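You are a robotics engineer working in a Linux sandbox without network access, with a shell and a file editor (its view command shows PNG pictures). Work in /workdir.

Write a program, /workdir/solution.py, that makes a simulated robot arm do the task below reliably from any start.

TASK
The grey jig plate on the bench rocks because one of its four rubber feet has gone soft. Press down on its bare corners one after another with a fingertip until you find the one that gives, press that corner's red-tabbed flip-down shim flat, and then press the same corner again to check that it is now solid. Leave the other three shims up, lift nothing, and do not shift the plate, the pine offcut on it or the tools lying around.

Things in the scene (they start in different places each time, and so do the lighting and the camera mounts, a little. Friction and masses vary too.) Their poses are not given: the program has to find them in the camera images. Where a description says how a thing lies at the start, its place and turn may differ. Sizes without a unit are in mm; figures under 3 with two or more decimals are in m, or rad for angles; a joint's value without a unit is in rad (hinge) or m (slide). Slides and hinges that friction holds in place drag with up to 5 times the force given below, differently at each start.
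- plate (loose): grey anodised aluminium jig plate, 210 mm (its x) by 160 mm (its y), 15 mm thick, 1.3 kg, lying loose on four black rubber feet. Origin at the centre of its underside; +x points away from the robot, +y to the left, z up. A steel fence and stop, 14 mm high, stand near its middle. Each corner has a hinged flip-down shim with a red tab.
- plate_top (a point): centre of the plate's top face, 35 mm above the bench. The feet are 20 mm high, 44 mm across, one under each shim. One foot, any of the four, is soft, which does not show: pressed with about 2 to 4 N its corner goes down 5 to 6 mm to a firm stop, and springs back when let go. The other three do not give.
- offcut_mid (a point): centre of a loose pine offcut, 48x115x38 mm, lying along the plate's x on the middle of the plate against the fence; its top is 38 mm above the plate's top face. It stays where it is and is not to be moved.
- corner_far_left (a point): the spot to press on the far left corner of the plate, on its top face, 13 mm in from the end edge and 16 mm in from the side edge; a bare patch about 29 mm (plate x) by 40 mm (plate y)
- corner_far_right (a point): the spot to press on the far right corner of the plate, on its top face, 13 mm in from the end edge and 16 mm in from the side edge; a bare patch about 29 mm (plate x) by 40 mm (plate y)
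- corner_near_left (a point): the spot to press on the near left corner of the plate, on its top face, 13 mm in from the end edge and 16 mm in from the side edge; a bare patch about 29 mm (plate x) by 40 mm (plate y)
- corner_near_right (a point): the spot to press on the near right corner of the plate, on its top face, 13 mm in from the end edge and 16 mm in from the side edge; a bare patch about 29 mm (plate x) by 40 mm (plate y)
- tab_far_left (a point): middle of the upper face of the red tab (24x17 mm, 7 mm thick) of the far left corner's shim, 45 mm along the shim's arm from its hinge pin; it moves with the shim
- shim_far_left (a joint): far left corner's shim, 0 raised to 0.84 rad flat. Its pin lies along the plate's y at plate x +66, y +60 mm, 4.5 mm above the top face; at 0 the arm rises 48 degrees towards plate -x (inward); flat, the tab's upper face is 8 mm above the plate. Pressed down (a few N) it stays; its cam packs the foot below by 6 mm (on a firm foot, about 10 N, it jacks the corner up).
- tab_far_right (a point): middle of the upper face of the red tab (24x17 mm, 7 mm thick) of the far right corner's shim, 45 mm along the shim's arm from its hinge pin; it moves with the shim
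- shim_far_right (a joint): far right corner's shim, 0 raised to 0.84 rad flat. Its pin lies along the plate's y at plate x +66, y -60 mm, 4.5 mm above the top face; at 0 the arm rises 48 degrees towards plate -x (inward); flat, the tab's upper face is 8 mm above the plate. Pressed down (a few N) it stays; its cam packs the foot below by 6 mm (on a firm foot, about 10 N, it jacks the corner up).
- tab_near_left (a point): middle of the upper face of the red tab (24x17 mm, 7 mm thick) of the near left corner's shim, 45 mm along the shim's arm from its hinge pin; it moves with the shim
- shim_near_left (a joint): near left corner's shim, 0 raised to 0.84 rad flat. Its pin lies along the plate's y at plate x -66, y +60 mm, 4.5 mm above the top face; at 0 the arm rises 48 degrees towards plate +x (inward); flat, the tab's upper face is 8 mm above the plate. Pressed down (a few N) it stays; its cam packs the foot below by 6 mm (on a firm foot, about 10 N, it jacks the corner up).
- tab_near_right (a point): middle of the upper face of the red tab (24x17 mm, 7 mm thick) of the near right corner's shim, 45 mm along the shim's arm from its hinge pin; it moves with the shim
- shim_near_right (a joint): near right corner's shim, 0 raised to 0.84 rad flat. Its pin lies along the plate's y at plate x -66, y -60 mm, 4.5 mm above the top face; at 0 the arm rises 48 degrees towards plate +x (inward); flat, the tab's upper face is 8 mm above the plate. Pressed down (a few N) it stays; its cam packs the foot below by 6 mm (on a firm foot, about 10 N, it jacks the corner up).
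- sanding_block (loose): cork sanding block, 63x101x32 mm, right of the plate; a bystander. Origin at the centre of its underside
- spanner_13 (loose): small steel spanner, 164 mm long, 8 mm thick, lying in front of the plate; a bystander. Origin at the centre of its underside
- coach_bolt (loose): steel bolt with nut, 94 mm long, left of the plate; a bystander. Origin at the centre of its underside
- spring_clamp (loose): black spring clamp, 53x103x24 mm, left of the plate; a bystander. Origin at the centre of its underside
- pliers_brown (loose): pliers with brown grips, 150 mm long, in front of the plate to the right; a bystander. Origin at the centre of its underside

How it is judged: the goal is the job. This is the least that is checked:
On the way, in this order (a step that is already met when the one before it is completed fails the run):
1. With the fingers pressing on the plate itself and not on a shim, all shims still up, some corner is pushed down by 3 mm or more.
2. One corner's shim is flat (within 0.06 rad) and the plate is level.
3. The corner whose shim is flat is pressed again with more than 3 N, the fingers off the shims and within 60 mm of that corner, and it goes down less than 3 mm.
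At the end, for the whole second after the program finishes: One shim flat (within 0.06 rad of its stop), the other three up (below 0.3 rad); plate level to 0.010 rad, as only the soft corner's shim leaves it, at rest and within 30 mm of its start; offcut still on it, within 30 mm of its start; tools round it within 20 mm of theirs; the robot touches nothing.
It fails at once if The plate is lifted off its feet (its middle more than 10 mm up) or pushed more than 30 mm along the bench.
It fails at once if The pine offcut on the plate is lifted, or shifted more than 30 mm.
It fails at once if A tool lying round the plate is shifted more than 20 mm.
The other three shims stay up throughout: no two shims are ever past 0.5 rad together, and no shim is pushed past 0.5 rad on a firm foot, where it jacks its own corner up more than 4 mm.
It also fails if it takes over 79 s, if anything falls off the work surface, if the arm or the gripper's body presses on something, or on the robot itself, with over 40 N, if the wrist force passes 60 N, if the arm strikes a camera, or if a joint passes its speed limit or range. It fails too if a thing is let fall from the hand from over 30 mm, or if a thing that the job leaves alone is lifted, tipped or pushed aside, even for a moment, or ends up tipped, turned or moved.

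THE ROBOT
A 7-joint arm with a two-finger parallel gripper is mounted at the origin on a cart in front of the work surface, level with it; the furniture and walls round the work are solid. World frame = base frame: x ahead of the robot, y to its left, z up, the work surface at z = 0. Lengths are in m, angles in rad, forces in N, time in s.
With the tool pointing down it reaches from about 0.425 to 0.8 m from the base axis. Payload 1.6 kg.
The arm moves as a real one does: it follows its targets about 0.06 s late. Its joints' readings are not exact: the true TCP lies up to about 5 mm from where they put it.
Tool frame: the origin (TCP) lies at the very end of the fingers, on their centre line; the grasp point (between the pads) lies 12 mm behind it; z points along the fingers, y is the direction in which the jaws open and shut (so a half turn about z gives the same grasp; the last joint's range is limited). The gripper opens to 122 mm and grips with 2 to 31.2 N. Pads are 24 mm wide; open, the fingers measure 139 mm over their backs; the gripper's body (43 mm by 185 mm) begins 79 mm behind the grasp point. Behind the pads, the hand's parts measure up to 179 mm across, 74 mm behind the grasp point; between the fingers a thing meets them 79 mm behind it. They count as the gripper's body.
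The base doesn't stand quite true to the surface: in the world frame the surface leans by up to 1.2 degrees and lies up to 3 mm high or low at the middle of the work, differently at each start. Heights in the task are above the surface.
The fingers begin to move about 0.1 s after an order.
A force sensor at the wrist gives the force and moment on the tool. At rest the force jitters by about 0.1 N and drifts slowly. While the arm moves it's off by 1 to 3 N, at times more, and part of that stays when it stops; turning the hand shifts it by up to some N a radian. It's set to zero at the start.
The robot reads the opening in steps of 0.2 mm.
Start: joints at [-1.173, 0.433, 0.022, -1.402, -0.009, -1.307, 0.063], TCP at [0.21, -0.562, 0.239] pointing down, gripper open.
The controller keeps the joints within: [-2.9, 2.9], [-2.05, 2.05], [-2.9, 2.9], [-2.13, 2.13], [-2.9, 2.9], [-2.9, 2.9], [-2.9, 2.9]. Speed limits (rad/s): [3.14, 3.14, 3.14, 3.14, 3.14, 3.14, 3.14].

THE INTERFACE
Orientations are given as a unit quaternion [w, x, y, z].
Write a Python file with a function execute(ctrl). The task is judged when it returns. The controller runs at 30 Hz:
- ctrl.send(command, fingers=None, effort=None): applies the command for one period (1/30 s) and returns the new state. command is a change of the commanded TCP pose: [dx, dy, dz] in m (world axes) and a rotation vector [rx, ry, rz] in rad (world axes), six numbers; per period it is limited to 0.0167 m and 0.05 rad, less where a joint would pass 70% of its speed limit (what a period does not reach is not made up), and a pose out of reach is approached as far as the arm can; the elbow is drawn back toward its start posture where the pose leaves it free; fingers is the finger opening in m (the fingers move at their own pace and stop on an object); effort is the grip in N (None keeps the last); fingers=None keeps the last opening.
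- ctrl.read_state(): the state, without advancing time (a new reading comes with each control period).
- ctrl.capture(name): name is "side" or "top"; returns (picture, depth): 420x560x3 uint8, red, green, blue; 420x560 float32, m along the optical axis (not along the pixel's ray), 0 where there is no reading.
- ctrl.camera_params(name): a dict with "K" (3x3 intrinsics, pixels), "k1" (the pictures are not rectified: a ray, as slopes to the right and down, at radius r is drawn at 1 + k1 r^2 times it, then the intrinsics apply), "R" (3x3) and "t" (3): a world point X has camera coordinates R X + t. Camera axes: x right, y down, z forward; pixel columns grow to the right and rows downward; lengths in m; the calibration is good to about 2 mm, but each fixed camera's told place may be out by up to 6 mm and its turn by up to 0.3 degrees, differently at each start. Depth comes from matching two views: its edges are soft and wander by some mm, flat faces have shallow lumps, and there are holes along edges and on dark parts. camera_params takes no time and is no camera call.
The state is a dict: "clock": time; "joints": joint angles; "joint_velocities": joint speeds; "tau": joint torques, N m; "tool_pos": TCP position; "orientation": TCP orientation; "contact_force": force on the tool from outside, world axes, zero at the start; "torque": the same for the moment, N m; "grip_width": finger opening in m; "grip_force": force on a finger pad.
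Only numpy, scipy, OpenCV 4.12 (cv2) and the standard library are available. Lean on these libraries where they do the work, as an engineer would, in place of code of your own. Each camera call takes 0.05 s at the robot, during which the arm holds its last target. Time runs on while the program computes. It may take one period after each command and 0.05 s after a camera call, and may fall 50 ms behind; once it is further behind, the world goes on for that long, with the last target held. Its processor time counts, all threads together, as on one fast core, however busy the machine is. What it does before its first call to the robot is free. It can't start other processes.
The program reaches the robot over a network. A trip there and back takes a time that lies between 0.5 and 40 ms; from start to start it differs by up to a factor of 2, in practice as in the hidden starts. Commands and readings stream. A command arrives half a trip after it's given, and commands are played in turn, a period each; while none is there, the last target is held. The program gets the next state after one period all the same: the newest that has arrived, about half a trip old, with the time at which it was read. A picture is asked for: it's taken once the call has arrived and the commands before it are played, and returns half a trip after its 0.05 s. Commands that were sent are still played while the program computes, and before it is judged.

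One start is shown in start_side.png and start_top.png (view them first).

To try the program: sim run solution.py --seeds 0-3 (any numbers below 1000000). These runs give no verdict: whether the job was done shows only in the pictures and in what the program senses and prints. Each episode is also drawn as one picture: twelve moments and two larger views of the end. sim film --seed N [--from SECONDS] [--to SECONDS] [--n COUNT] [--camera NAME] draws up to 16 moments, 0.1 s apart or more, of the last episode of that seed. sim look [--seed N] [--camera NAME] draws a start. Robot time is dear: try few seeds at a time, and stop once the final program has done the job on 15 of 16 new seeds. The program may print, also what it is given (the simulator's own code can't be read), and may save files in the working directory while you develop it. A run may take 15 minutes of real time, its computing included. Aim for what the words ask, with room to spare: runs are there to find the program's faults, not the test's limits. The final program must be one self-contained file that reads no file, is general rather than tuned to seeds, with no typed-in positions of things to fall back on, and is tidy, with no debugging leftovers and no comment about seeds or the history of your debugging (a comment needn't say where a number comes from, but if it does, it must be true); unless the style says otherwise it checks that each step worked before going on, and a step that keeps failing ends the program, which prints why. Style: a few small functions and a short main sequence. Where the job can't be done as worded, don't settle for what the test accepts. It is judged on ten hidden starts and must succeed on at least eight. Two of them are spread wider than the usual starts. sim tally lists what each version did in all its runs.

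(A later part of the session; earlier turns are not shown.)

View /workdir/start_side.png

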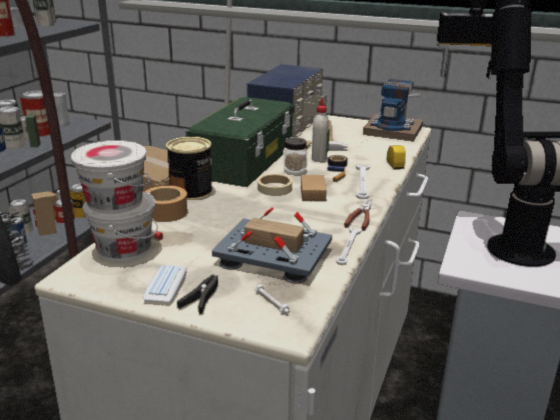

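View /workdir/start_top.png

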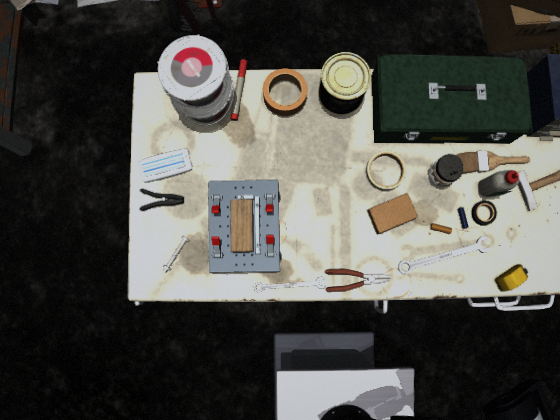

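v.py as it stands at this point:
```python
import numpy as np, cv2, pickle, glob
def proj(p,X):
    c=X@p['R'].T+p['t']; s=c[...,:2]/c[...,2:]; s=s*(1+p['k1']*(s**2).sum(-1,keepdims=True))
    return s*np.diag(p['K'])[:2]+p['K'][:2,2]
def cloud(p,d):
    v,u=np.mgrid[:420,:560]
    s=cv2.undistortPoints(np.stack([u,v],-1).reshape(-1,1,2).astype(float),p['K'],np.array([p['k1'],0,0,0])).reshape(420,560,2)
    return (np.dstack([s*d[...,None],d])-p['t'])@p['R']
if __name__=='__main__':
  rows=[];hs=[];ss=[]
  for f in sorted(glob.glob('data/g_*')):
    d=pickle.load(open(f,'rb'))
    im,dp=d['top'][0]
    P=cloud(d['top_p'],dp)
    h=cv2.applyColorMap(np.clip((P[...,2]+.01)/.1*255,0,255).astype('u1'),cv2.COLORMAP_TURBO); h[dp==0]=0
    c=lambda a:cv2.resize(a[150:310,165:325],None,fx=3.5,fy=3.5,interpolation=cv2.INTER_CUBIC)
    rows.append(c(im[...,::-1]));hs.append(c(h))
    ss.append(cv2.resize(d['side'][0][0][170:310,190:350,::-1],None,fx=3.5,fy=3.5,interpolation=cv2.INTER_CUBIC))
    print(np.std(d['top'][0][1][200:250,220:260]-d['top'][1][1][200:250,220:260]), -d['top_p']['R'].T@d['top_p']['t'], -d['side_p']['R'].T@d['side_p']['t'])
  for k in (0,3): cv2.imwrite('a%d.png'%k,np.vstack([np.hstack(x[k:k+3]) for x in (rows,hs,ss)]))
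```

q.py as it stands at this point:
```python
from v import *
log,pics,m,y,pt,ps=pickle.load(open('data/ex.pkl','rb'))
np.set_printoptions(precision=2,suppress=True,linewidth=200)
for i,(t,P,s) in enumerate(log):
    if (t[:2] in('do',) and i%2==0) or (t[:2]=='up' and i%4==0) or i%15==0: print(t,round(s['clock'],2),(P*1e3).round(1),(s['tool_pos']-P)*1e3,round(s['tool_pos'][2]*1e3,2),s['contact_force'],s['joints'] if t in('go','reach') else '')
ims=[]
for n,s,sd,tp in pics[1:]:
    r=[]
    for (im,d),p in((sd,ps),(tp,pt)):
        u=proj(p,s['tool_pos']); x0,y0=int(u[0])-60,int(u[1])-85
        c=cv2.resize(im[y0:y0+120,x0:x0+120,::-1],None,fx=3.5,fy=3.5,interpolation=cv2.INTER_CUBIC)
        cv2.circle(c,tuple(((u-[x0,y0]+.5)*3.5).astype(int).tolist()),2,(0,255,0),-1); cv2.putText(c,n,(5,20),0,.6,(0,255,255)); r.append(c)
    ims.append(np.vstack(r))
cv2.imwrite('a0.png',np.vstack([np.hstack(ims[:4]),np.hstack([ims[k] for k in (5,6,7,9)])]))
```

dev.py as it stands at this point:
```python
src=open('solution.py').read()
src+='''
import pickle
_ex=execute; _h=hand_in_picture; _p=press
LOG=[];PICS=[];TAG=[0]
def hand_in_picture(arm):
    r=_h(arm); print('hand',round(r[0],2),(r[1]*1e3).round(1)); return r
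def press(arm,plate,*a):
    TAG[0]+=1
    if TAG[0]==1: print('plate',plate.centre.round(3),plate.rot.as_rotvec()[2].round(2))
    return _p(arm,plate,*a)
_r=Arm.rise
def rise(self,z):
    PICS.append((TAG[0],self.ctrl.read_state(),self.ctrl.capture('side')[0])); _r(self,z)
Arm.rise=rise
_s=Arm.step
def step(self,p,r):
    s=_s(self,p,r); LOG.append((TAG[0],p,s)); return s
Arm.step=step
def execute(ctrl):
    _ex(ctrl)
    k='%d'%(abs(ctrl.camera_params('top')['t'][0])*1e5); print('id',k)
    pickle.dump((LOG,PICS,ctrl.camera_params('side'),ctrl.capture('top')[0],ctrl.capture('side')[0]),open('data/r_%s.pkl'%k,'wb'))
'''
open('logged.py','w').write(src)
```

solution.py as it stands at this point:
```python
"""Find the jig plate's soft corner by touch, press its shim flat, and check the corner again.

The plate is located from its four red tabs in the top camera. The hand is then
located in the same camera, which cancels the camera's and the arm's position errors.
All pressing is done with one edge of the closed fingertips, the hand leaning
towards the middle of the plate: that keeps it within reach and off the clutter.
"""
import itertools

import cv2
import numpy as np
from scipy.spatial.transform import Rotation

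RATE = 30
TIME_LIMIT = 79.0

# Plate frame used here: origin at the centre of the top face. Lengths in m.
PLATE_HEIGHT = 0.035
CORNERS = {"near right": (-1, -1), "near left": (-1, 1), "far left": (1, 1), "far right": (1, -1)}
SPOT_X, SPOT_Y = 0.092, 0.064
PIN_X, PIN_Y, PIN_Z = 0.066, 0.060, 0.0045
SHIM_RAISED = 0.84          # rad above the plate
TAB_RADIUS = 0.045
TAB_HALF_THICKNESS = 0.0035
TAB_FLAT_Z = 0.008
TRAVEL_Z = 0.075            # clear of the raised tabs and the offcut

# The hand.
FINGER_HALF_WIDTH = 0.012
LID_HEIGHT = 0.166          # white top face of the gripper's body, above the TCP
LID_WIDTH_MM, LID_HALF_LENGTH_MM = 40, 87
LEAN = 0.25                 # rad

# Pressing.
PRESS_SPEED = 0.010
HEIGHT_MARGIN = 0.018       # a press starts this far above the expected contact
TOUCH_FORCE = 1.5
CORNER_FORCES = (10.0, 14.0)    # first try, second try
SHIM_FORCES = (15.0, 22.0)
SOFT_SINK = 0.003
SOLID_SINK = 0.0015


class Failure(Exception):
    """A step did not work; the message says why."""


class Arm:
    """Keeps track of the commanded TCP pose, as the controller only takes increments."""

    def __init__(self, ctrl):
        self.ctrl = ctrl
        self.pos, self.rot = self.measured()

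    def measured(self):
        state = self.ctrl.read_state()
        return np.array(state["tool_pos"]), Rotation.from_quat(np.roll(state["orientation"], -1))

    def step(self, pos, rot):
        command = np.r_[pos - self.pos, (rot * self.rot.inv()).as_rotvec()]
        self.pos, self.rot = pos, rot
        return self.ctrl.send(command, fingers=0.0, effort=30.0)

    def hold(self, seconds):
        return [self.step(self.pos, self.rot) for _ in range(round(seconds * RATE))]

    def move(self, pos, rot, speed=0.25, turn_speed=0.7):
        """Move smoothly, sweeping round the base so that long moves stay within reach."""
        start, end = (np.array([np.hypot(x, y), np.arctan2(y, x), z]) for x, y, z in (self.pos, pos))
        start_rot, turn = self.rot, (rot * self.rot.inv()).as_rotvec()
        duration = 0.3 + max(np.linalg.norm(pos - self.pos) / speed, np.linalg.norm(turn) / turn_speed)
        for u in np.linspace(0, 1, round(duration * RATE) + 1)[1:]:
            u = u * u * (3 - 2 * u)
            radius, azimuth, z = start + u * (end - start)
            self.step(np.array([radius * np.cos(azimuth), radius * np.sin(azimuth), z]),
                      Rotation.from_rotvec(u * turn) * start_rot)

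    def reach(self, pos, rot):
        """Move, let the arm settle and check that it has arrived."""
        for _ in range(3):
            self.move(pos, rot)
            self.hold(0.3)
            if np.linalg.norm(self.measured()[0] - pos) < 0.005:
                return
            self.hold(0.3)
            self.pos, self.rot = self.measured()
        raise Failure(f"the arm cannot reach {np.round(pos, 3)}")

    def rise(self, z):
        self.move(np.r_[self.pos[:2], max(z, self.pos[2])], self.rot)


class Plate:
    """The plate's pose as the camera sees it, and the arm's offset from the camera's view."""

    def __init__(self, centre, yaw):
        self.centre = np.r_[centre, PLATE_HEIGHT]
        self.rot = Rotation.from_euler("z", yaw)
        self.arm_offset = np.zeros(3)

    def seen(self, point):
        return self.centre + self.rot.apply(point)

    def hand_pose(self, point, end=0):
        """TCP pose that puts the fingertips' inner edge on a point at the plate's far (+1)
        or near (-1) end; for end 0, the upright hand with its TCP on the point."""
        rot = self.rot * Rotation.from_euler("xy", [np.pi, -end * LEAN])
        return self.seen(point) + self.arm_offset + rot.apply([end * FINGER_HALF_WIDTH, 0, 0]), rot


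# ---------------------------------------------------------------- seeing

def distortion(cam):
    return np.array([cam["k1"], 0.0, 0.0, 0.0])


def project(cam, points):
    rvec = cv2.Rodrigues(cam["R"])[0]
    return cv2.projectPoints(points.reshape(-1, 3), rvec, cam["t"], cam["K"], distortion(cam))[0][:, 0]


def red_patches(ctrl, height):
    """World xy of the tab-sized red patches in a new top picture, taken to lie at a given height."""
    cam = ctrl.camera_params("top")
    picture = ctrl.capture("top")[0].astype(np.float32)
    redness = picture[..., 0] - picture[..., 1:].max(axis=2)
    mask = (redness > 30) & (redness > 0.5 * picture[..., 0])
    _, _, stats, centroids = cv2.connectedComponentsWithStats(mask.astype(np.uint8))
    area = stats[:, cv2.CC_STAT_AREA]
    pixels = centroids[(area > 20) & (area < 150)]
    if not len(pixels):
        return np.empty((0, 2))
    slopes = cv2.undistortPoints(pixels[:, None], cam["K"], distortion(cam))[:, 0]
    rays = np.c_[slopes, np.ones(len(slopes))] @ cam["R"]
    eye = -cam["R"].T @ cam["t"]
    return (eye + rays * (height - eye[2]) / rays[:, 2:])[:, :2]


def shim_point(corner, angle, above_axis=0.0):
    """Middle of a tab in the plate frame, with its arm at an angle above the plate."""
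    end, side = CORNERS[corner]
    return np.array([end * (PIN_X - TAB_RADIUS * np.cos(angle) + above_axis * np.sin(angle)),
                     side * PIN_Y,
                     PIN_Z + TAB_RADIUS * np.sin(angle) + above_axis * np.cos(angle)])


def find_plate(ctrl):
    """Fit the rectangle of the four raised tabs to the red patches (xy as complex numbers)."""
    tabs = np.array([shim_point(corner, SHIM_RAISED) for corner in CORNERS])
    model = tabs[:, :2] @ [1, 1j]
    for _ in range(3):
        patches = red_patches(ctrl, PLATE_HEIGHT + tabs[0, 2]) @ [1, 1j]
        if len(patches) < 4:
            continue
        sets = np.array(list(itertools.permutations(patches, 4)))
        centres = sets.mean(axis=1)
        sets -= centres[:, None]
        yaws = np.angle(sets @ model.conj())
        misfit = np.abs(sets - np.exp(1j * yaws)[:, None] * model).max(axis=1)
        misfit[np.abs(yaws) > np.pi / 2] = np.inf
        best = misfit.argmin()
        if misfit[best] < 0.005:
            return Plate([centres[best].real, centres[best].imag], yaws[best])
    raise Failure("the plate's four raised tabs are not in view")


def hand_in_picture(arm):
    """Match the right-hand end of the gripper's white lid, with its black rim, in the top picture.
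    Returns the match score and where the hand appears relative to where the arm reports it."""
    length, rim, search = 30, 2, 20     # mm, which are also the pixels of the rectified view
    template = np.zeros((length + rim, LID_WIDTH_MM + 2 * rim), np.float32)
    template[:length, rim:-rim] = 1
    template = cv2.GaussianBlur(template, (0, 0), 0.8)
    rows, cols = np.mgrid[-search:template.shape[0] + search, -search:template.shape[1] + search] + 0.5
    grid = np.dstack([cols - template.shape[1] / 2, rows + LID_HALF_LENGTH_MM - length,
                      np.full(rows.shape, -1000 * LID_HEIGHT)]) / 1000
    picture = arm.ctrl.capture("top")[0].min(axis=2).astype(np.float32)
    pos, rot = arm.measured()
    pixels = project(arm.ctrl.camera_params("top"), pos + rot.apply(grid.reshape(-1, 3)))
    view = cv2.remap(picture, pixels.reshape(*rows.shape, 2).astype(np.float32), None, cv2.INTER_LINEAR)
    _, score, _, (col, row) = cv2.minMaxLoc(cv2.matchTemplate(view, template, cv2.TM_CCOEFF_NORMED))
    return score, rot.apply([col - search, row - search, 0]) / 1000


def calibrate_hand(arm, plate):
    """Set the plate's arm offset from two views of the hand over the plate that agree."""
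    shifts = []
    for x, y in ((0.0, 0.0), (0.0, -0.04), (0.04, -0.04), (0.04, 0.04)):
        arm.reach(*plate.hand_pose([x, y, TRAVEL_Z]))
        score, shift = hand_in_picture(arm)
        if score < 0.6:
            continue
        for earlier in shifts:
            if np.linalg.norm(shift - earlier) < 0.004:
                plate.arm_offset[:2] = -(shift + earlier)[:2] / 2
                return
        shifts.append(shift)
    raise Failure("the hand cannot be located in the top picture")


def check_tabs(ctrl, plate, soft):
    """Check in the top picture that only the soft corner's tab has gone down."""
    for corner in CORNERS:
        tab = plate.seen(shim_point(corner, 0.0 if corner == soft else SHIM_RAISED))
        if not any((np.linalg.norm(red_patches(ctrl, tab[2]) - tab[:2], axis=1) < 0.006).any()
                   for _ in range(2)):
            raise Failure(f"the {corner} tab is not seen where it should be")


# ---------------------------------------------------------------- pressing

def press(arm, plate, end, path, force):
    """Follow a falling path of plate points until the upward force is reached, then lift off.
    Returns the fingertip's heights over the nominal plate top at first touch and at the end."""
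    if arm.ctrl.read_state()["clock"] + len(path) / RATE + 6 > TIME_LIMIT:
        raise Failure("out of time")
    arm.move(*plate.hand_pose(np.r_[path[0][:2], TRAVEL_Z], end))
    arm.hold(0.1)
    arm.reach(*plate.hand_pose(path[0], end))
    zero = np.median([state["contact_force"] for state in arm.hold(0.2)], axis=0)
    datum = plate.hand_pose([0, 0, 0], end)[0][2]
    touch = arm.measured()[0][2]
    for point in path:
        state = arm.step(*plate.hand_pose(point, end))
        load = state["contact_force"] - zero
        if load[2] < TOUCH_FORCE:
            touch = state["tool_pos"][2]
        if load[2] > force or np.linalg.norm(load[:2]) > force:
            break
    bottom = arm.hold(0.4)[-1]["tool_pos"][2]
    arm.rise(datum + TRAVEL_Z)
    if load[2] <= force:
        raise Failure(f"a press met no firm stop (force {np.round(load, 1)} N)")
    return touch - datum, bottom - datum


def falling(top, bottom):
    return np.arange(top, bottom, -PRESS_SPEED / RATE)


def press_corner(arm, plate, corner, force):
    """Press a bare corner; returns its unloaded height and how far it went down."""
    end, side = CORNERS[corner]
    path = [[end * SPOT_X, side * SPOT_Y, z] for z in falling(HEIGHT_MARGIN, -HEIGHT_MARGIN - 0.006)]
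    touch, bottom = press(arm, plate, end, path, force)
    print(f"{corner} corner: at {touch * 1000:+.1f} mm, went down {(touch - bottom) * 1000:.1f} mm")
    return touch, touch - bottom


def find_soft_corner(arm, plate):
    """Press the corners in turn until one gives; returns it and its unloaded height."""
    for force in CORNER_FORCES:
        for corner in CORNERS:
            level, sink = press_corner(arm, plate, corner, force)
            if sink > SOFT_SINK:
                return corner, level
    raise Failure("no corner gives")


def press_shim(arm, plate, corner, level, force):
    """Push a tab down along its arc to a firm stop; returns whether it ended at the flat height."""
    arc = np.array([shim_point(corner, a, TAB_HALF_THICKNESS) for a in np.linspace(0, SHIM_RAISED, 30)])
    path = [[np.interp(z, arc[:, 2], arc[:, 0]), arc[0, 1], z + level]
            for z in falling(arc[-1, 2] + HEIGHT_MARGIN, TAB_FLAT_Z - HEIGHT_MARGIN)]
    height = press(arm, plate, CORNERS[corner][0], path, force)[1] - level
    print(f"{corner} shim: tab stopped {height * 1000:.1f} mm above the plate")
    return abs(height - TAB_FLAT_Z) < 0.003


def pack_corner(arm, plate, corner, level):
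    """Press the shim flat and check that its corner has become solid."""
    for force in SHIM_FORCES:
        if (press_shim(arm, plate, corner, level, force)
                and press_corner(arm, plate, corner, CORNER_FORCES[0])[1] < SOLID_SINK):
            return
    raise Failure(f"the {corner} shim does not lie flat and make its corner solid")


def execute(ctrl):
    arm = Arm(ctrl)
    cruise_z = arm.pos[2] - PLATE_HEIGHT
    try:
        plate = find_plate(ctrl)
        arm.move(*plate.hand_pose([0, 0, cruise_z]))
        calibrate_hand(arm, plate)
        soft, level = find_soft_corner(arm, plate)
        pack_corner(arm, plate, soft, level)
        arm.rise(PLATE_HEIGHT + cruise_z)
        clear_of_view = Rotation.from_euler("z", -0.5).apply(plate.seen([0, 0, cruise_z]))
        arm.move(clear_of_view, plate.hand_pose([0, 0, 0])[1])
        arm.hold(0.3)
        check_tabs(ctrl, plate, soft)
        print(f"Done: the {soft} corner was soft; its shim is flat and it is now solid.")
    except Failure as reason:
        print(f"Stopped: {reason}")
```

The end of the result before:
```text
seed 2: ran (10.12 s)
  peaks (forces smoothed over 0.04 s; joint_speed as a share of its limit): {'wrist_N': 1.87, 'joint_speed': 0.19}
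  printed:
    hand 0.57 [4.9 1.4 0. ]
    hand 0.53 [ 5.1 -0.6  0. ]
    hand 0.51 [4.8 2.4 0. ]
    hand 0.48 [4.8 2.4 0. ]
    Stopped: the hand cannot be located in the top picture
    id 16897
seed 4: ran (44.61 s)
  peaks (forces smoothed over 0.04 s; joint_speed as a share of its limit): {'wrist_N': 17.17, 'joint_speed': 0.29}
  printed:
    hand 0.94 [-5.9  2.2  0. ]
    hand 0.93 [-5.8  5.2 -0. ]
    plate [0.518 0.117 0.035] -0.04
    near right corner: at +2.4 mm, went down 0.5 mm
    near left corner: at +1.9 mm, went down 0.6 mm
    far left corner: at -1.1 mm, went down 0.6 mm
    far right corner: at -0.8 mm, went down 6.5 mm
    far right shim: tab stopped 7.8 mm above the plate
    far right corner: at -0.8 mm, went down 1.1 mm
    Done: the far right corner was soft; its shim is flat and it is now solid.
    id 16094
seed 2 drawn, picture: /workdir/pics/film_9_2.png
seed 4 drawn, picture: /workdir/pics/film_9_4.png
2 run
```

```bash
cd /workdir; cat > q.py <<'E'
from v import *
import sys
np.set_printoptions(precision=1,suppress=True,linewidth=200)
L,PICS,ps,top,side=pickle.load(open('data/r_16094.pkl','rb'))
for i,(t,P,s) in enumerate(L):
    if t>=4 and s['contact_force'][2]>.8 and i%3==0: print(t,round(s['clock'],2),(P*1e3),(s['tool_pos']-P)*1e3,round(s['tool_pos'][2]*1e3,2),s['contact_force'])
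r=[]
for t,s,im in PICS[:6]:
    u=proj(ps,s['tool_pos']); x0,y0=int(u[0])-50,int(u[1])-60
    r.append(cv2.resize(im[y0:y0+100,x0:x0+100,::-1],None,fx=5,fy=5,interpolation=cv2.INTER_CUBIC))
t2=pickle.load(open('data/r_16897.pkl','rb'))
e=[cv2.resize(x[...,::-1],(500,500),interpolation=cv2.INTER_CUBIC) for x in (t2[3][60:220,160:320],top[140:300,210:370],side[140:300,210:370])]
cv2.imwrite('a0.png',np.vstack([np.hstack(r[:3]),np.hstack(r[3:]),np.hstack(e)]))
E
python3 q.py
```

View /workdir/a0.png

```text
4 21.29 [630.  169.9 113. ] [-3.3  3.1 -5.9] 107.07 [ 1.1 -0.2  1.2]
4 22.39 [624.2  44.6  84.5] [ 1.5  3.6 18.5] 102.95 [2.3 0.2 0.9]
4 25.19 [624.2  44.6  36. ] [-0.5  0.3  1.2] 37.2 [ 0.9 -0.1  1.1]
4 25.29 [624.2  44.6  35. ] [-0.4  0.3  1.9] 36.91 [-0.4 -0.2  3.4]
4 25.39 [624.2  44.6  34. ] [-0.3  0.3  2.3] 36.26 [-1.1 -0.3  4.4]
4 25.49 [624.2  44.6  33. ] [-0.2  0.2  2.3] 35.26 [-1.3 -0.5  5. ]
4 25.59 [624.2  44.6  32. ] [-0.2  0.   2.2] 34.16 [-1.1 -0.4  5.4]
4 25.69 [624.2  44.6  31. ] [-0.1 -0.1  2.3] 33.22 [-1.2 -0.5  5.8]
4 25.79 [624.2  44.6  30. ] [-0.  -0.1  2.4] 32.33 [-1.4 -0.5  6.1]
4 25.89 [624.2  44.6  29. ] [ 0.1 -0.2  2.5] 31.43 [-1.2 -0.5  6.6]
4 25.99 [624.2  44.6  28. ] [ 0.1 -0.3  3. ] 30.96 [-2.6 -0.2  8.8]
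4 26.09 [624.2  44.6  27.3] [ 0.2 -0.3  3.5] 30.76 [-3.7 -0.4 11.4]
4 26.19 [624.2  44.6  27.3] [ 0.2 -0.3  3.4] 30.72 [-3.9 -0.4 11.8]
4 26.29 [624.2  44.6  27.3] [ 0.2 -0.2  3.4] 30.73 [-3.9 -0.5 11.6]
4 26.39 [624.2  44.6  27.3] [ 0.2 -0.2  3.4] 30.73 [-3.9 -0.5 11.5]
4 26.57 [624.2  44.6  28. ] [ 0.2 -0.2  2.8] 30.76 [-3.7 -0.6 11.4]
4 26.68 [624.2  44.6  37.1] [ 0.1 -0.3 -6.3] 30.8 [-1.9 -0.4 10.4]
4 26.77 [624.2  44.6  53.6] [ -0.5  -0.1 -18.8] 34.8 [3.  0.1 1.7]
5 30.68 [568.6  51.1  75.5] [1.2 0.5 1.6] 77.18 [1.4 0.1 1.5]
5 30.77 [567.5  51.1  74.5] [2.1 0.5 2.3] 76.84 [ 1.4 -0.1  3.6]
5 30.88 [566.4  51.2  73.5] [1.7 0.5 2.1] 75.63 [ 1.6 -0.1  3.2]
5 30.98 [565.5  51.2  72.5] [1.4 0.5 1.9] 74.43 [ 1.7 -0.2  2.6]
5 31.07 [564.6  51.3  71.5] [1.3 0.4 1.8] 73.39 [ 2.  -0.1  2.6]
5 31.18 [563.7  51.3  70.5] [1.3 0.4 1.9] 72.47 [ 1.9 -0.3  2.9]
5 31.27 [562.9  51.3  69.5] [1.4 0.4 2.1] 71.66 [ 2.  -0.4  2.8]
5 31.38 [562.1  51.4  68.5] [1.1 0.4 1.9] 70.41 [ 1.7 -0.3  2.6]
5 31.48 [561.4  51.4  67.5] [0.9 0.4 1.6] 69.19 [ 2.  -0.3  2.7]
5 31.57 [560.8  51.4  66.5] [0.7 0.4 1.5] 68.04 [ 2.2 -0.5  2.4]
5 31.68 [560.1  51.5  65.5] [0.6 0.4 1.4] 66.95 [ 2.2 -0.3  2.7]
5 31.77 [559.5  51.5  64.5] [0.5 0.4 1.4] 65.91 [ 2.6 -0.4  2.2]
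5 31.88 [558.9  51.5  63.5] [0.5 0.4 1.4] 64.92 [ 3.  -0.5  2.1]
5 31.98 [558.4  51.5  62.5] [0.4 0.4 1.4] 63.92 [ 3.1 -0.5  2.1]
5 32.08 [557.9  51.6  61.5] [0.4 0.4 1.4] 62.92 [ 3.2 -0.5  2.1]
5 32.17 [557.4  51.6  60.5] [0.4 0.3 1.4] 61.93 [ 3.3 -0.4  1.8]
5 32.27 [557.   51.6  59.5] [0.3 0.3 1.4] 60.94 [ 3.5 -0.4  1.7]
5 32.38 [556.6  51.6  58.5] [0.3 0.3 1.4] 59.94 [ 3.7 -0.2  1.7]
5 32.48 [556.2  51.6  57.5] [0.2 0.3 1.4] 58.95 [ 3.8 -0.1  1.6]
5 32.58 [555.8  51.7  56.5] [0.2 0.3 1.4] 57.94 [ 3.8 -0.3  1.7]
5 32.67 [555.5  51.7  55.5] [0.1 0.3 1.4] 56.92 [ 4.1 -0.1  1.8]
5 32.77 [555.2  51.7  54.5] [-0.   0.3  1.3] 55.89 [ 3.9 -0.1  2.1]
5 32.88 [554.9  51.7  53.5] [-0.2  0.3  1.3] 54.82 [ 3.6 -0.2  2.1]
5 32.98 [554.6  51.7  52.5] [-0.3  0.3  1.2] 53.78 [ 3.6 -0.3  2.1]
5 33.08 [554.4  51.7  51.5] [-0.3  0.2  1.2] 52.78 [ 3.6 -0.3  2.1]
5 33.17 [554.2  51.7  50.5] [-0.4  0.2  1.2] 51.74 [ 3.6 -0.1  2.2]
5 33.27 [554.   51.7  49.5] [-0.5  0.2  1.2] 50.73 [ 3.7 -0.5  2.3]
5 33.38 [553.8  51.7  48.5] [-0.5  0.2  1.2] 49.73 [ 3.6 -0.3  2.2]
5 33.48 [553.7  51.7  47.5] [-0.5  0.2  1.2] 48.71 [ 3.4 -0.2  2.1]
5 33.58 [553.6  51.8  46.5] [-0.5  0.2  1.2] 47.7 [ 3.4 -0.2  2.2]
5 33.67 [553.5  51.8  45.5] [-0.6  0.2  1.2] 46.7 [ 3.6 -0.3  2.3]
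5 33.77 [553.4  51.8  44.5] [-0.5  0.2  1.4] 45.96 [ 2.7 -0.2  4.3]
5 33.88 [553.4  51.8  43.5] [-0.5  0.2  2.1] 45.66 [ 1.2 -0.1  7.6]
5 33.98 [553.4  51.8  42.5] [-0.4  0.2  2.9] 45.46 [ 0.1 -0.3 10.5]
5 34.08 [553.4  51.8  41.5] [-0.4  0.2  3.7] 45.27 [-0.3 -0.3 12.8]
5 34.17 [553.4  51.8  40.5] [-0.4  0.2  4.6] 45.12 [-0.8 -0.3 15.1]
5 34.27 [553.4  51.8  40.2] [-0.4  0.3  4.8] 44.97 [-1.7 -0.9 17. ]
5 34.38 [553.4  51.8  40.2] [-0.4  0.2  4.8] 44.98 [-2.  -0.6 17. ]
5 34.48 [553.4  51.8  40.2] [-0.4  0.2  4.8] 44.98 [-1.9 -0.6 16.8]
5 34.58 [553.4  51.8  40.2] [-0.4  0.2  4.8] 44.99 [-1.7 -0.5 16.7]
5 34.75 [553.4  51.8  42.7] [-0.4  0.2  2.3] 44.99 [-1.7 -0.6 16.5]
5 34.85 [553.4  51.8  53.9] [-0.5  0.3 -8.6] 45.35 [ 2.5 -0.6  8.2]
6 36.25 [624.2  44.6  84.5] [ 2.5  3.4 16.3] 100.77 [ 1.9 -0.1  1. ]
6 39.05 [624.2  44.6  36. ] [-0.5  0.3  1.2] 37.21 [ 0.7 -0.3  1.3]
6 39.15 [624.2  44.6  35. ] [-0.4  0.3  2. ] 36.97 [-0.5 -0.3  3.7]
6 39.25 [624.2  44.6  34. ] [-0.3  0.3  2.6] 36.6 [-2.  -0.1  6.5]
6 39.35 [624.2  44.6  33. ] [-0.3  0.2  3.4] 36.32 [-3.2 -0.1  9.1]
6 39.45 [624.2  44.6  32.6] [-0.3  0.2  3.4] 36.08 [-4.4  0.  11.2]
6 39.55 [624.2  44.6  32.6] [-0.3  0.2  3.4] 36.08 [-4.3  0.1 11.3]
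6 39.65 [624.2  44.6  32.6] [-0.3  0.2  3.4] 36.08 [-4.3  0.1 11.2]
6 39.75 [624.2  44.6  32.6] [-0.3  0.2  3.5] 36.09 [-4.3  0.1 11.2]
6 39.92 [624.2  44.6  35.1] [-0.3  0.2  1. ] 36.08 [-4.4  0.1 11.3]
6 40.02 [624.2  44.6  46.4] [ -0.4   0.2 -10. ] 36.4 [0.4 0.  6.7]
6 41.4 [624.   44.1 238.1] [-0.2  1.3 -0.4] 237.69 [ 1.1 -0.4  1. ]
6 41.9 [584.5 -43.5 238.1] [13.  22.3  2.5] 240.56 [ 1.4 -0.1  0.9]
6 42.0 [570.3 -67.5 238.1] [14.6 21.2  2.9] 241.05 [ 0.8 -0.1  1. ]
```

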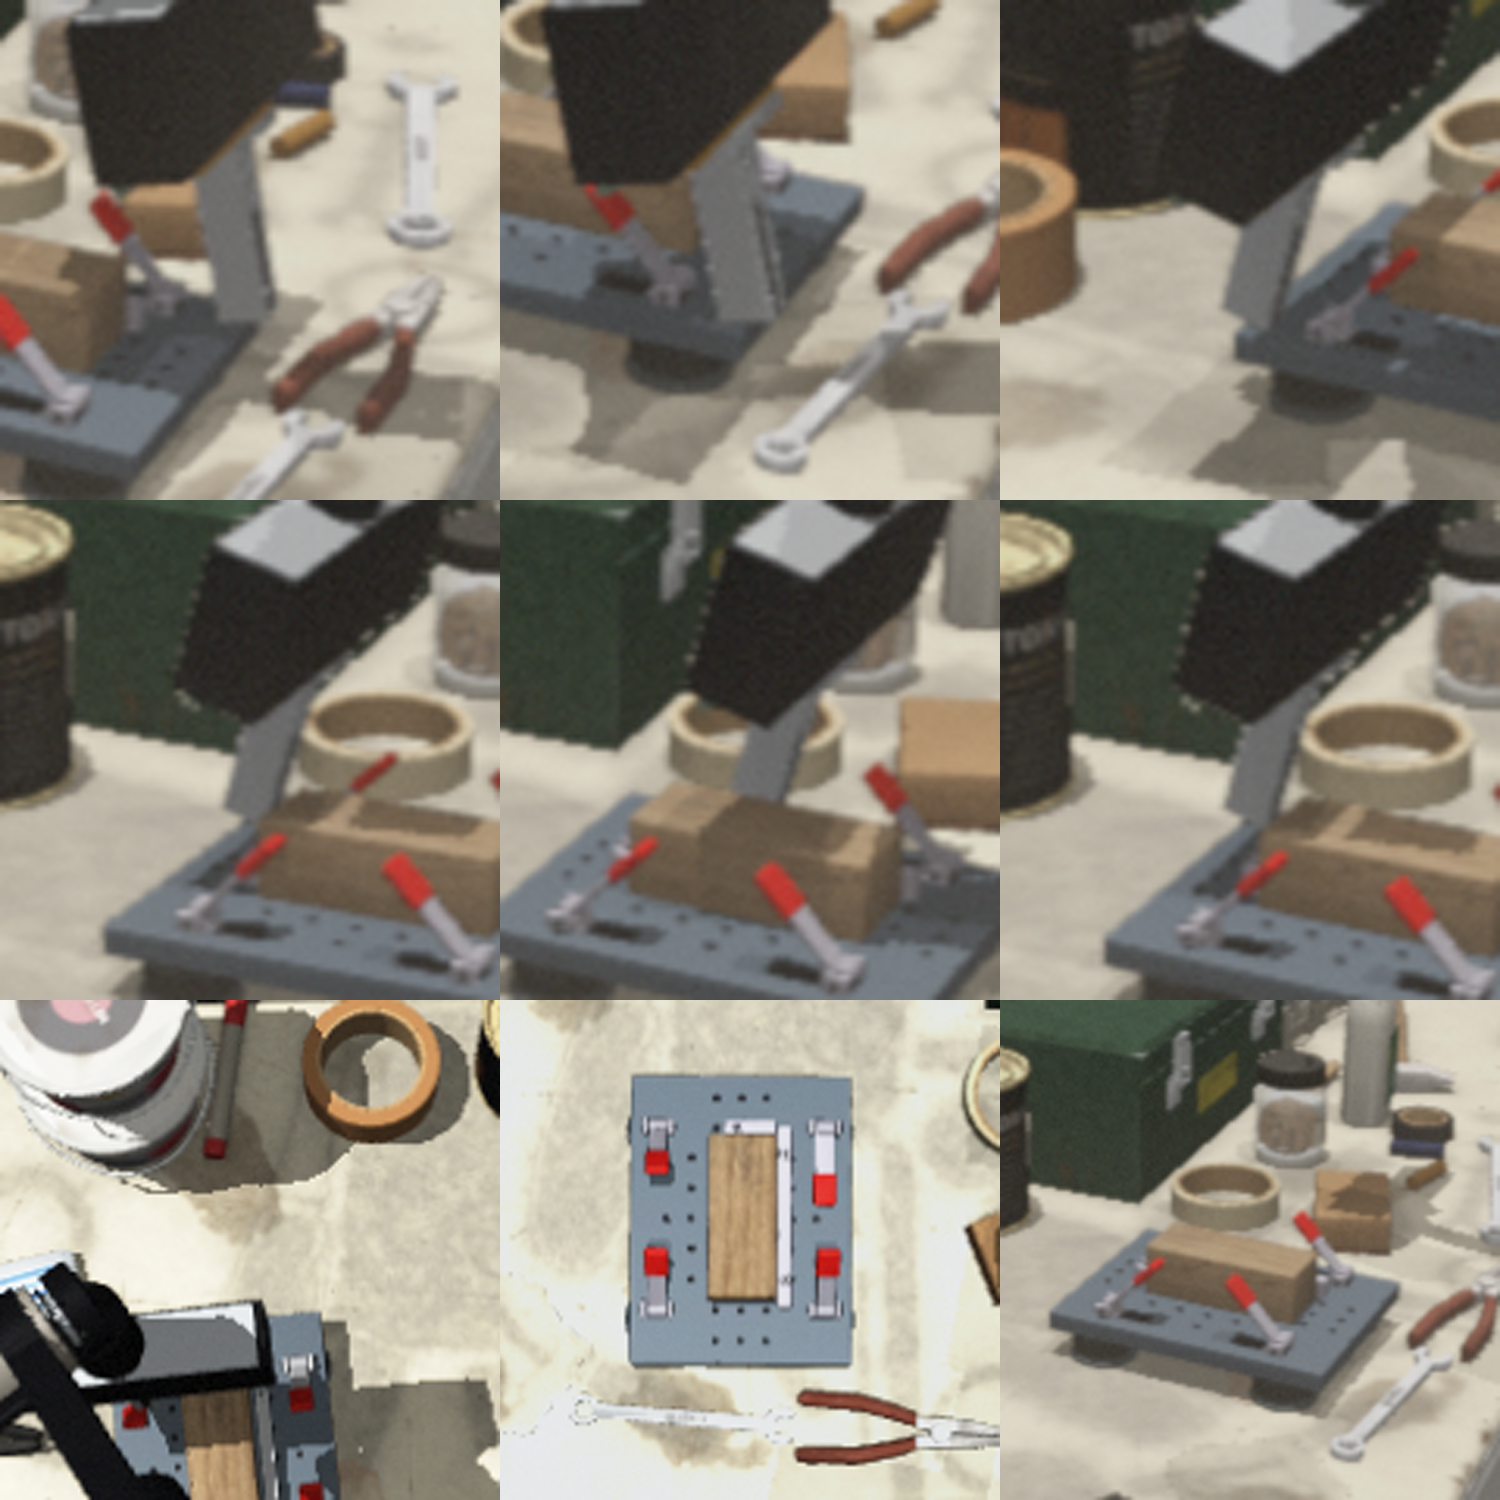

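```bash
cd /workdir; python3 - <<'E'
s=open('solution.py').read()
s=s.replace('''    _, score, _, (col, row)''','''    # Clip to the lid's darker parts, so that a shadow across it leaves no edge.
    view = np.minimum(view, np.percentile(view[search:search + length // 2, 2 * search - 5:-2 * search + 5], 20))
    _, score, _, (col, row)''')
s=s.replace('''    view = np.minimum(view, np.percentile(view[search:search + length // 2, 2 * search - 5:-2 * search + 5], 20))
''','''    on_lid = (np.abs(grid[..., 0]) < 0.006) & (rows > 0) & (rows < length / 2)
    view = np.minimum(view, np.float32(np.percentile(view[on_lid], 20)))
''')
s=s.replace("shift - earlier) < 0.004","shift - earlier) < 0.006").replace("SOLID_SINK = 0.0015","SOLID_SINK = 0.002")
s=s.replace('''    zero = np.median([state["contact_force"] for state in arm.hold(0.2)], axis=0)
''','''    zero = np.median([arm.step(*plate.hand_pose(point, end))["contact_force"]
                      for point in path[:TARE_STEPS]], axis=0)
''').replace("    for point in path:\n","    for point in path[TARE_STEPS:]:\n")
s=s.replace("TOUCH_FORCE = 1.5\n","TARE_STEPS = 12             # the force is zeroed over its first steps, still in free air\nTOUCH_FORCE = 1.5\n")
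open('solution.py','w').write(s)
d=open('dev.py').read()
d=d.replace("    return _p(arm,plate,*a)","    r=_p(arm,plate,*a)\n    return r").replace("    r=_h(arm);","    HP.append((arm.ctrl.capture('top')[0],arm.ctrl.read_state(),arm.ctrl.camera_params('top'))); r=_h(arm);").replace("LOG=[];","HP=[];LOG=[];").replace("ctrl.capture('side')[0]),open","ctrl.capture('side')[0],HP),open")
open('dev.py','w').write(d)
E
rm data/r_*; python3 dev.py; sim run logged.py --seeds 0-3
cat > q.py <<'E'
from v import *
import sys
np.set_printoptions(precision=1,suppress=True,linewidth=200)
rows=[]
for f in sorted(glob.glob('data/r_*')):
    L,PICS,ps,top,side,HP=pickle.load(open(f,'rb')); print(f)
    T=np.array([l[0] for l in L]);P=np.array([l[1] for l in L]);F=np.array([l[2]['contact_force'] for l in L]);Z=np.array([l[2]['tool_pos'][2] for l in L])
    slow=np.r_[False,abs(np.diff(P[:,2])+.01/30)<1e-7]
    for t in range(1,T.max()+1):
        i=np.where(slow&(T==t))[0]; f=F[i]-np.median(F[i[:12]],0); k=np.argmax(f[:,2]>1.5)
        print('  ',t,'free mm %.1f'%((Z[i[0]]-Z[i[k]])*1e3),'free max',abs(f[12:k-3]).max(0),'zc %.1f zb %.1f'%(Z[i[k]]*1e3,Z[i[-1]]*1e3),'F',f[k::max(3,(len(i)-k)//9),2],'lat',abs(f[:,:2]).max(0))
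    r=[]
    for t,s,im in PICS[-4:-1]:
        u=proj(ps,s['tool_pos']); x0,y0=int(u[0])-50,int(u[1])-60
        r.append(cv2.resize(im[y0:y0+100,x0:x0+100,::-1],(330,330),interpolation=cv2.INTER_CUBIC))
    c=HP[0][1]['tool_pos']*[1,1,.4]
    for im,p in((top,HP[0][2]),(side,ps)):
        x0,y0=proj(p,c).astype(int)-70; r.append(cv2.resize(im[y0:y0+140,x0:x0+140,::-1],(330,330),interpolation=cv2.INTER_CUBIC))
    rows.append(np.hstack([np.zeros((330,330,3),'u1')]*(5-len(r))+r))
cv2.imwrite('a0.png',np.vstack(rows))
E
python3 q.py
```

View /workdir/a0.png

```text
seed 0: ran (35.06 s)
  peaks (forces smoothed over 0.04 s; joint_speed as a share of its limit): {'wrist_N': 17.39, 'joint_speed': 0.19}
  printed:
    hand 0.94 [4.  0.5 0. ]
    hand 0.95 [3.7 2.6 0. ]
    plate [0.559 0.092 0.035] 0.14
    near right corner: at -0.9 mm, went down 0.5 mm
    near left corner: at +0.4 mm, went down 6.6 mm
    near left shim: tab stopped 6.2 mm above the plate
    near left corner: at +0.4 mm, went down 1.2 mm
    Done: the near left corner was soft; its shim is flat and it is now solid.
    id 16455
seed 1: ran (42.25 s)
  peaks (forces smoothed over 0.04 s; joint_speed as a share of its limit): {'wrist_N': 18.31, 'joint_speed': 0.27}
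  printed:
    hand 0.96 [-4.5  9.2 -0.1]
    hand 0.95 [-4.8 10.1 -0.1]
    plate [0.538 0.216 0.035] 0.25
    near right corner: at -1.6 mm, went down 0.4 mm
    near left corner: at -1.3 mm, went down 0.4 mm
    far left corner: at -5.3 mm, went down 6.6 mm
    far left shim: tab stopped 8.2 mm above the plate
    far left corner: at -5.0 mm, went down 1.4 mm
    Done: the far left corner was soft; its shim is flat and it is now solid.
    id 15792
seed 2: ran (46.71 s)
  peaks (forces smoothed over 0.04 s; joint_speed as a share of its limit): {'wrist_N': 19.02, 'joint_speed': 0.26}
  printed:
    hand 0.82 [4.8 2.4 0. ]
    hand 0.81 [4.7 4.4 0. ]
    plate [0.505 0.25  0.035] 0.08
    near right corner: at -2.5 mm, went down 0.6 mm
    near left corner: at -1.1 mm, went down 0.5 mm
    far left corner: at -1.0 mm, went down 0.4 mm
    far right corner: at -2.7 mm, went down 6.5 mm
    far right shim: tab stopped 6.7 mm above the plate
    far right corner: at -2.5 mm, went down 1.4 mm
    Done: the far right corner was soft; its shim is flat and it is now solid.
    id 16897
seed 3: ran (38.57 s)
  peaks (forces smoothed over 0.04 s; joint_speed as a share of its limit): {'wrist_N': 17.9, 'joint_speed': 0.2}
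  printed:
    hand 0.95 [ 1.5 -2.8  0. ]
    hand 0.96 [ 1.5 -2.8 -0. ]
    plate [0.58  0.184 0.035] 0.17
    near right corner: at -5.2 mm, went down 0.5 mm
    near left corner: at -5.1 mm, went down 6.7 mm
    near left shim: tab stopped 7.8 mm above the plate
    near left corner: at -5.1 mm, went down 1.1 mm
    Done: the near left corner was soft; its shim is flat and it is now solid.
    id 15953
seed 0 drawn, picture: /workdir/pics/film_13_0.png
seed 1 drawn, picture: /workdir/pics/film_13_1.png
seed 2 drawn, picture: /workdir/pics/film_13_2.png
seed 3 drawn, picture: /workdir/pics/film_13_3.png
4 run
data/r_15792.pkl
   1 free mm 20.2 free max [0.4 0.2 0.3] zc 36.3 zb 36.0 F [ 2.   4.9  7.7 10.6] lat [0.7 0.8]
   2 free mm 19.8 free max [0.2 0.4 0.3] zc 36.6 zb 36.3 F [ 1.8  4.5  7.2 10. ] lat [0.8 0.4]
   3 free mm 23.6 free max [0.3 0.4 0.4] zc 32.7 zb 26.2 F [ 1.7  3.7  4.6  5.4  5.6  6.   6.4  6.6  8.7 10.9] lat [4.9 0.7]
   4 free mm 19.5 free max [0.3 0.3 0.3] zc 72.5 zb 41.0 F [ 1.6  2.9  2.3  2.2  2.2  2.   2.3  2.3  2.2 10.7] lat [6.1 1.4]
   5 free mm 23.5 free max [0.3 0.3 0.3] zc 32.7 zb 31.7 F [ 1.6  3.6  5.9  8.2 10.2] lat [5.  1.6]
data/r_15953.pkl
   1 free mm 23.1 free max [0.5 0.2 0.4] zc 32.7 zb 32.3 F [1.7 4.4 6.9 9.4] lat [0.5 0.4]
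   2 free mm 22.3 free max [0.4 0.5 0.4] zc 32.8 zb 26.3 F [ 1.8  3.8  4.4  4.9  5.2  5.5  5.8  6.1  8.1 10.6] lat [0.9 0.7]
   3 free mm 21.0 free max [0.4 0.3 0.3] zc 69.4 zb 40.7 F [2.2 1.8 1.1 1.8 2.  2.5 2.8 3.  8.8] lat [6.6 1.8]
   4 free mm 23.0 free max [0.2 0.6 0.5] zc 32.8 zb 31.8 F [2.2 4.6 6.7 8.6] lat [1.  0.6]
data/r_16455.pkl
   1 free mm 20.0 free max [0.4 0.2 0.3] zc 37.0 zb 36.6 F [ 1.9  4.8  7.7 10.6] lat [0.6 0.9]
   2 free mm 19.0 free max [0.3 0.3 0.5] zc 38.3 zb 31.9 F [1.9 3.8 4.5 5.1 5.3 5.5 5.9 6.2 9.8] lat [0.9 1.1]
   3 free mm 44.4 free max [2.4 0.7 1.4] zc 52.9 zb 44.6 F [ 1.5  1.1  1.3  1.4  1.3  1.5  2.1  6.2  9.  12.  14.8] lat [3.1 0.7]
   4 free mm 18.7 free max [0.4 0.2 0.3] zc 38.3 zb 37.3 F [2.1 4.1 6.8 8.9] lat [0.7 0.4]
data/r_16897.pkl
   1 free mm 21.6 free max [0.2 0.4 0.4] zc 35.3 zb 34.9 F [ 1.6  4.9  7.8 10.8] lat [0.6 0.4]
   2 free mm 19.8 free max [0.5 0.4 0.5] zc 36.7 zb 36.4 F [1.8 4.5 7.1 9.5] lat [0.7 0.4]
   3 free mm 19.5 free max [0.3 0.4 0.3] zc 36.9 zb 36.5 F [1.5 4.6 7.4 9.7] lat [4.7 2. ]
   4 free mm 22.0 free max [0.3 0.4 0.5] zc 35.3 zb 28.9 F [1.9 3.9 4.9 5.1 5.7 6.  6.3 6.4 8.2] lat [3.9 1.4]
   5 free mm 20.3 free max [0.3 0.3 0.3] zc 74.4 zb 42.1 F [ 2.   3.   3.1  3.1  2.9  2.9  2.8  2.7  2.7 10.7] lat [5.4 1.2]
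   6 free mm 21.2 free max [0.4 0.4 0.3] zc 35.3 zb 34.3 F [1.6 4.  6.8 9.1] lat [5. 1.]
```

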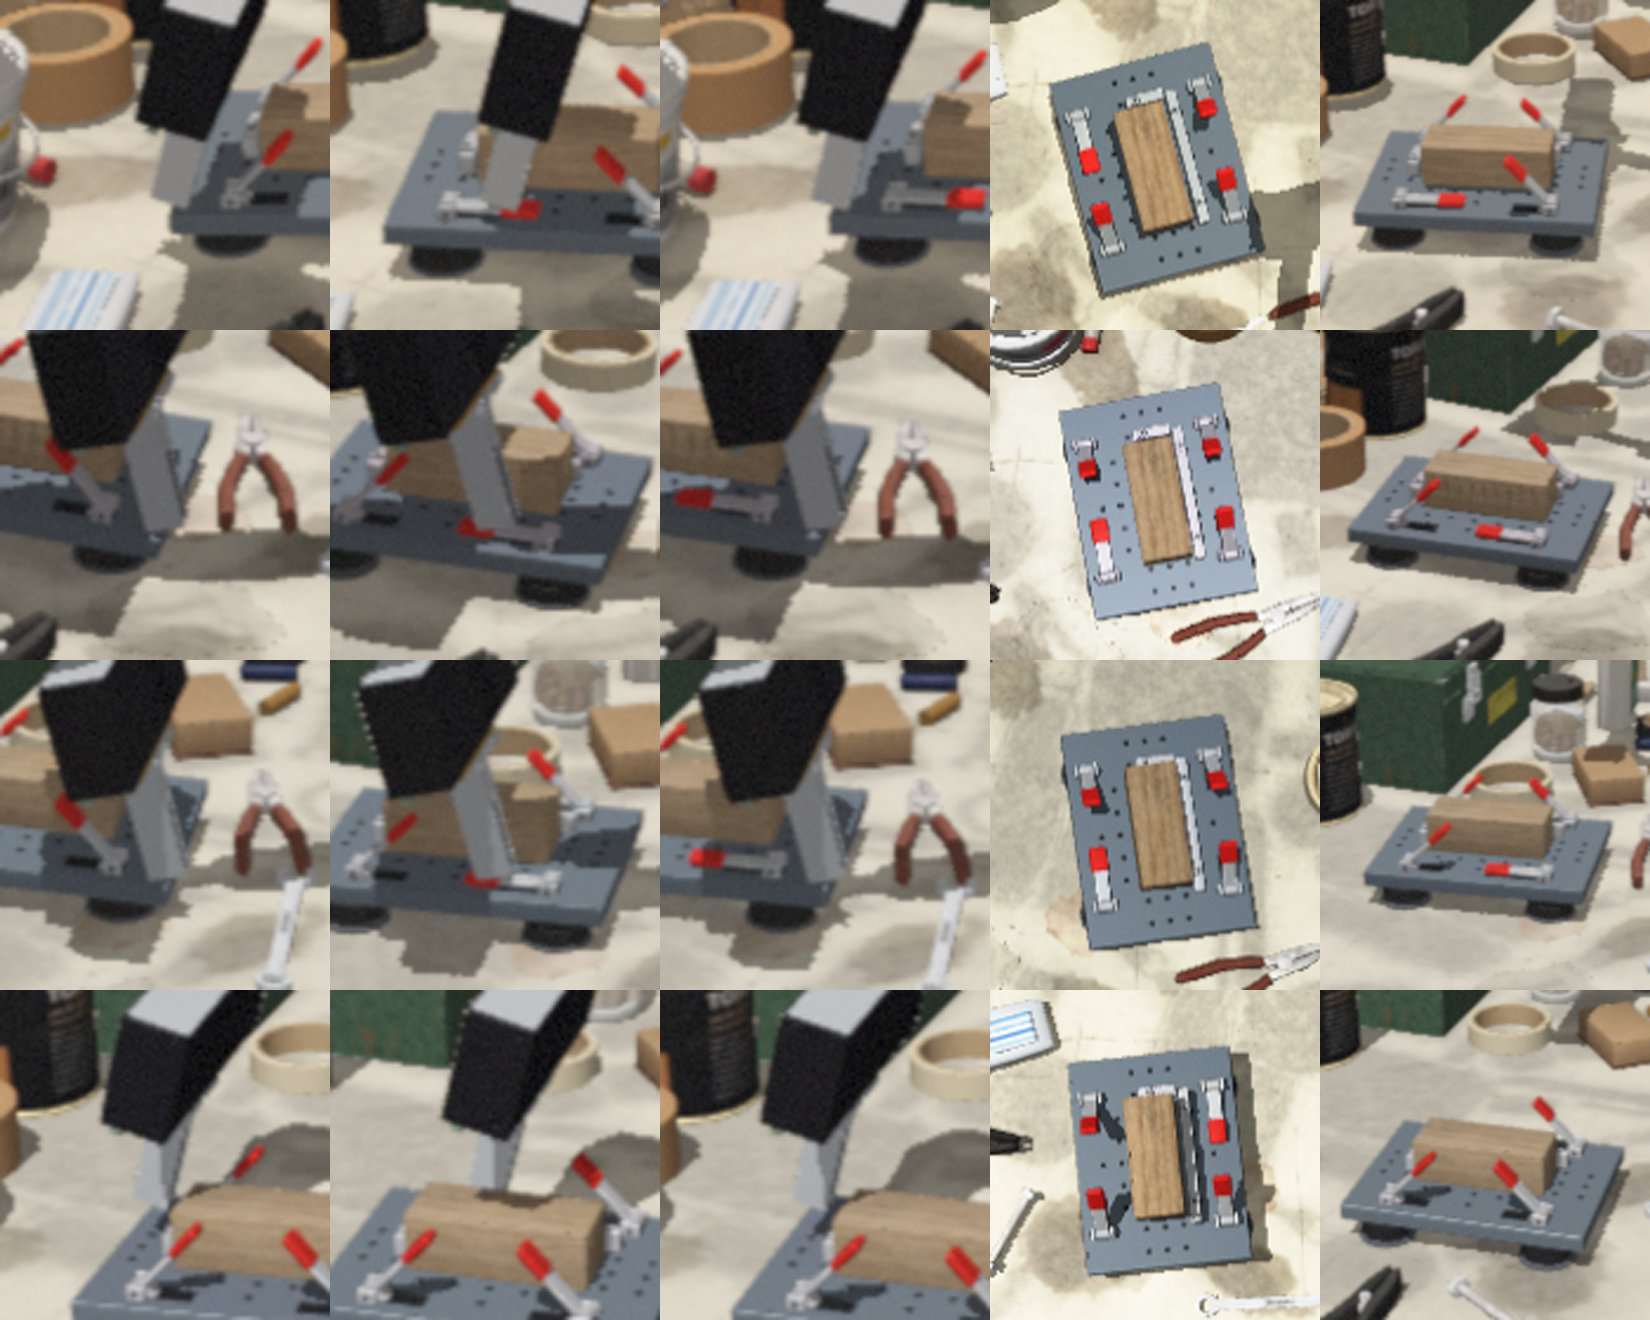

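```bash
cd /workdir; sim tally; cat > s.py <<'E'
from v import *
import solution as S
np.set_printoptions(precision=1,suppress=True,linewidth=200)
class C:
    def __init__(s,im,p): s.im,s.p=im,p
    def camera_params(s,n): return s.p
    def capture(s,n): return s.im,None
for f in sorted(glob.glob('data/g_*')):
    d=pickle.load(open(f,'rb')); k='data/r_%d.pkl'%(abs(d['top_p']['t'][0])*1e5)
    if not glob.glob(k): continue
    L,PICS,ps,top,side,HP=pickle.load(open(k,'rb'))
    a=S.red_patches(C(d['top'][0][0],d['top_p']),.073); b=S.red_patches(C(top,d['top_p']),.073); pl=S.find_plate(C(d['top'][0][0],d['top_p']))
    print(k,[((b[np.linalg.norm(b-x,axis=1).argmin()]-x)*1e3).round(1).tolist() for x in a if np.linalg.norm(x-pl.centre[:2])<.08])
    t=L[-1][0]-1; print(np.array([l[2]['contact_force'] for l in L if l[0]==t])[90:220:6].T)
E
python3 s.py
```

```text
version 1, grab.py: 6 runs, on seeds 0-5; peak wrist force 1 N, highest fall 0 mm, largest shift of a thing to be left alone 0 mm
version 2, ex.py: 1 runs, on seeds 4; peak wrist force 14 N, highest fall 0 mm, largest shift of a thing to be left alone 0 mm
version 3, logged.py: 2 runs, on seeds 2,4; peak wrist force 17 N, highest fall 0 mm, largest shift of a thing to be left alone 0 mm
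version 4, logged.py: 4 runs, on seeds 0-3; peak wrist force 19 N, highest fall 0 mm, largest shift of a thing to be left alone 1 mm
The program as it stands hasn't run.
data/r_15792.pkl [[-0.1, -0.1], [-18.2, -6.5], [0.2, -0.1], [0.0, 0.0]]
[[ 0.3  0.5  0.2  0.4  0.4  1.1  1.5  1.7  1.3  1.4  1.5  1.2  1.1  1.3  1.   0.8  0.9 -0.  -2.8 -5.3 -6.3 -6.2]
 [ 1.8  1.7  1.7  1.5  1.9  1.8  1.8  1.7  1.8  1.9  2.1  1.9  2.   2.   1.9  1.9  2.   1.8  1.3  0.4  0.2  0.2]
 [ 0.5  0.3  2.1  3.4  2.9  2.7  2.3  2.6  2.3  2.5  2.3  2.4  2.5  2.6  2.8  2.7  2.5  4.7 10.3 15.3 17.5 17.2]]
data/r_16455.pkl [[0.0, -0.2], [0.2, -0.1], [0.0, 0.0], [9.9, 2.5]]
[[-2.2 -2.  -2.3 -3.3 -4.4 -4.  -4.3 -4.4 -4.  -4.4 -4.5 -4.2 -4.3 -3.8 -4.2 -4.  -4.  -3.8 -3.2 -3.6 -4.4 -5.5]
 [-1.  -0.9 -1.1 -1.3 -1.5 -1.5 -1.4 -1.2 -1.4 -1.5 -1.5 -1.3 -1.5 -1.2 -1.5 -1.3 -1.3 -1.5 -1.1 -1.  -1.1 -1.3]
 [ 0.4  0.5  1.1  1.5  0.7  1.   0.9  0.9  1.3  1.4  1.3  1.5  1.6  1.6  2.   1.8  1.9  1.7  2.7  8.  12.5 16.8]]
data/r_15953.pkl [[0.0, 0.0], [0.0, 0.0], [0.0, 0.0], [9.7, 0.1]]
[[ 0.2  0.3 -0.9 -1.9 -3.4 -3.9 -4.7 -4.5 -4.5 -4.4 -4.4 -4.3 -4.2 -3.9 -3.5 -3.5 -3.3 -3.3 -4.5 -5.7 -6.8 -7.2]
 [ 0.1  0.3  0.1 -0.1 -0.7 -0.8 -1.4 -1.4 -1.2 -0.5 -0.3  0.3  0.7  0.7  1.4  1.5  1.5  1.3  1.   0.7  0.4  0.3]
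 [-0.1 -0.   2.1  2.3  1.8  1.3  1.   1.3  1.7  1.8  1.9  2.3  2.4  2.4  2.7  2.8  3.   4.8  8.7 12.3 16.  16.3]]
data/r_16897.pkl [[-18.4, -2.1], [0.0, 0.0], [0.0, 0.0], [0.0, 0.0]]
[[ 0.1 -0.1  0.2  0.4  0.7  0.7  0.5  0.8  0.7  0.8  0.7  0.5  0.3  0.2  0.2  0.5  0.1  0.4 -1.7 -4.6 -6.5 -6.2]
 [ 0.5  0.3  0.2  0.1 -0.   0.3  0.3  0.1  0.1  0.3  0.4  0.6  0.7  0.6  0.8  0.9  1.2  1.1  1.1  0.9  0.7  0.5]
 [ 0.9  0.8  2.9  4.4  3.8  3.9  4.   3.8  3.7  4.   4.   3.8  3.5  3.7  3.5  3.6  3.7  3.4  8.5 14.4 18.1 17.8]]
```

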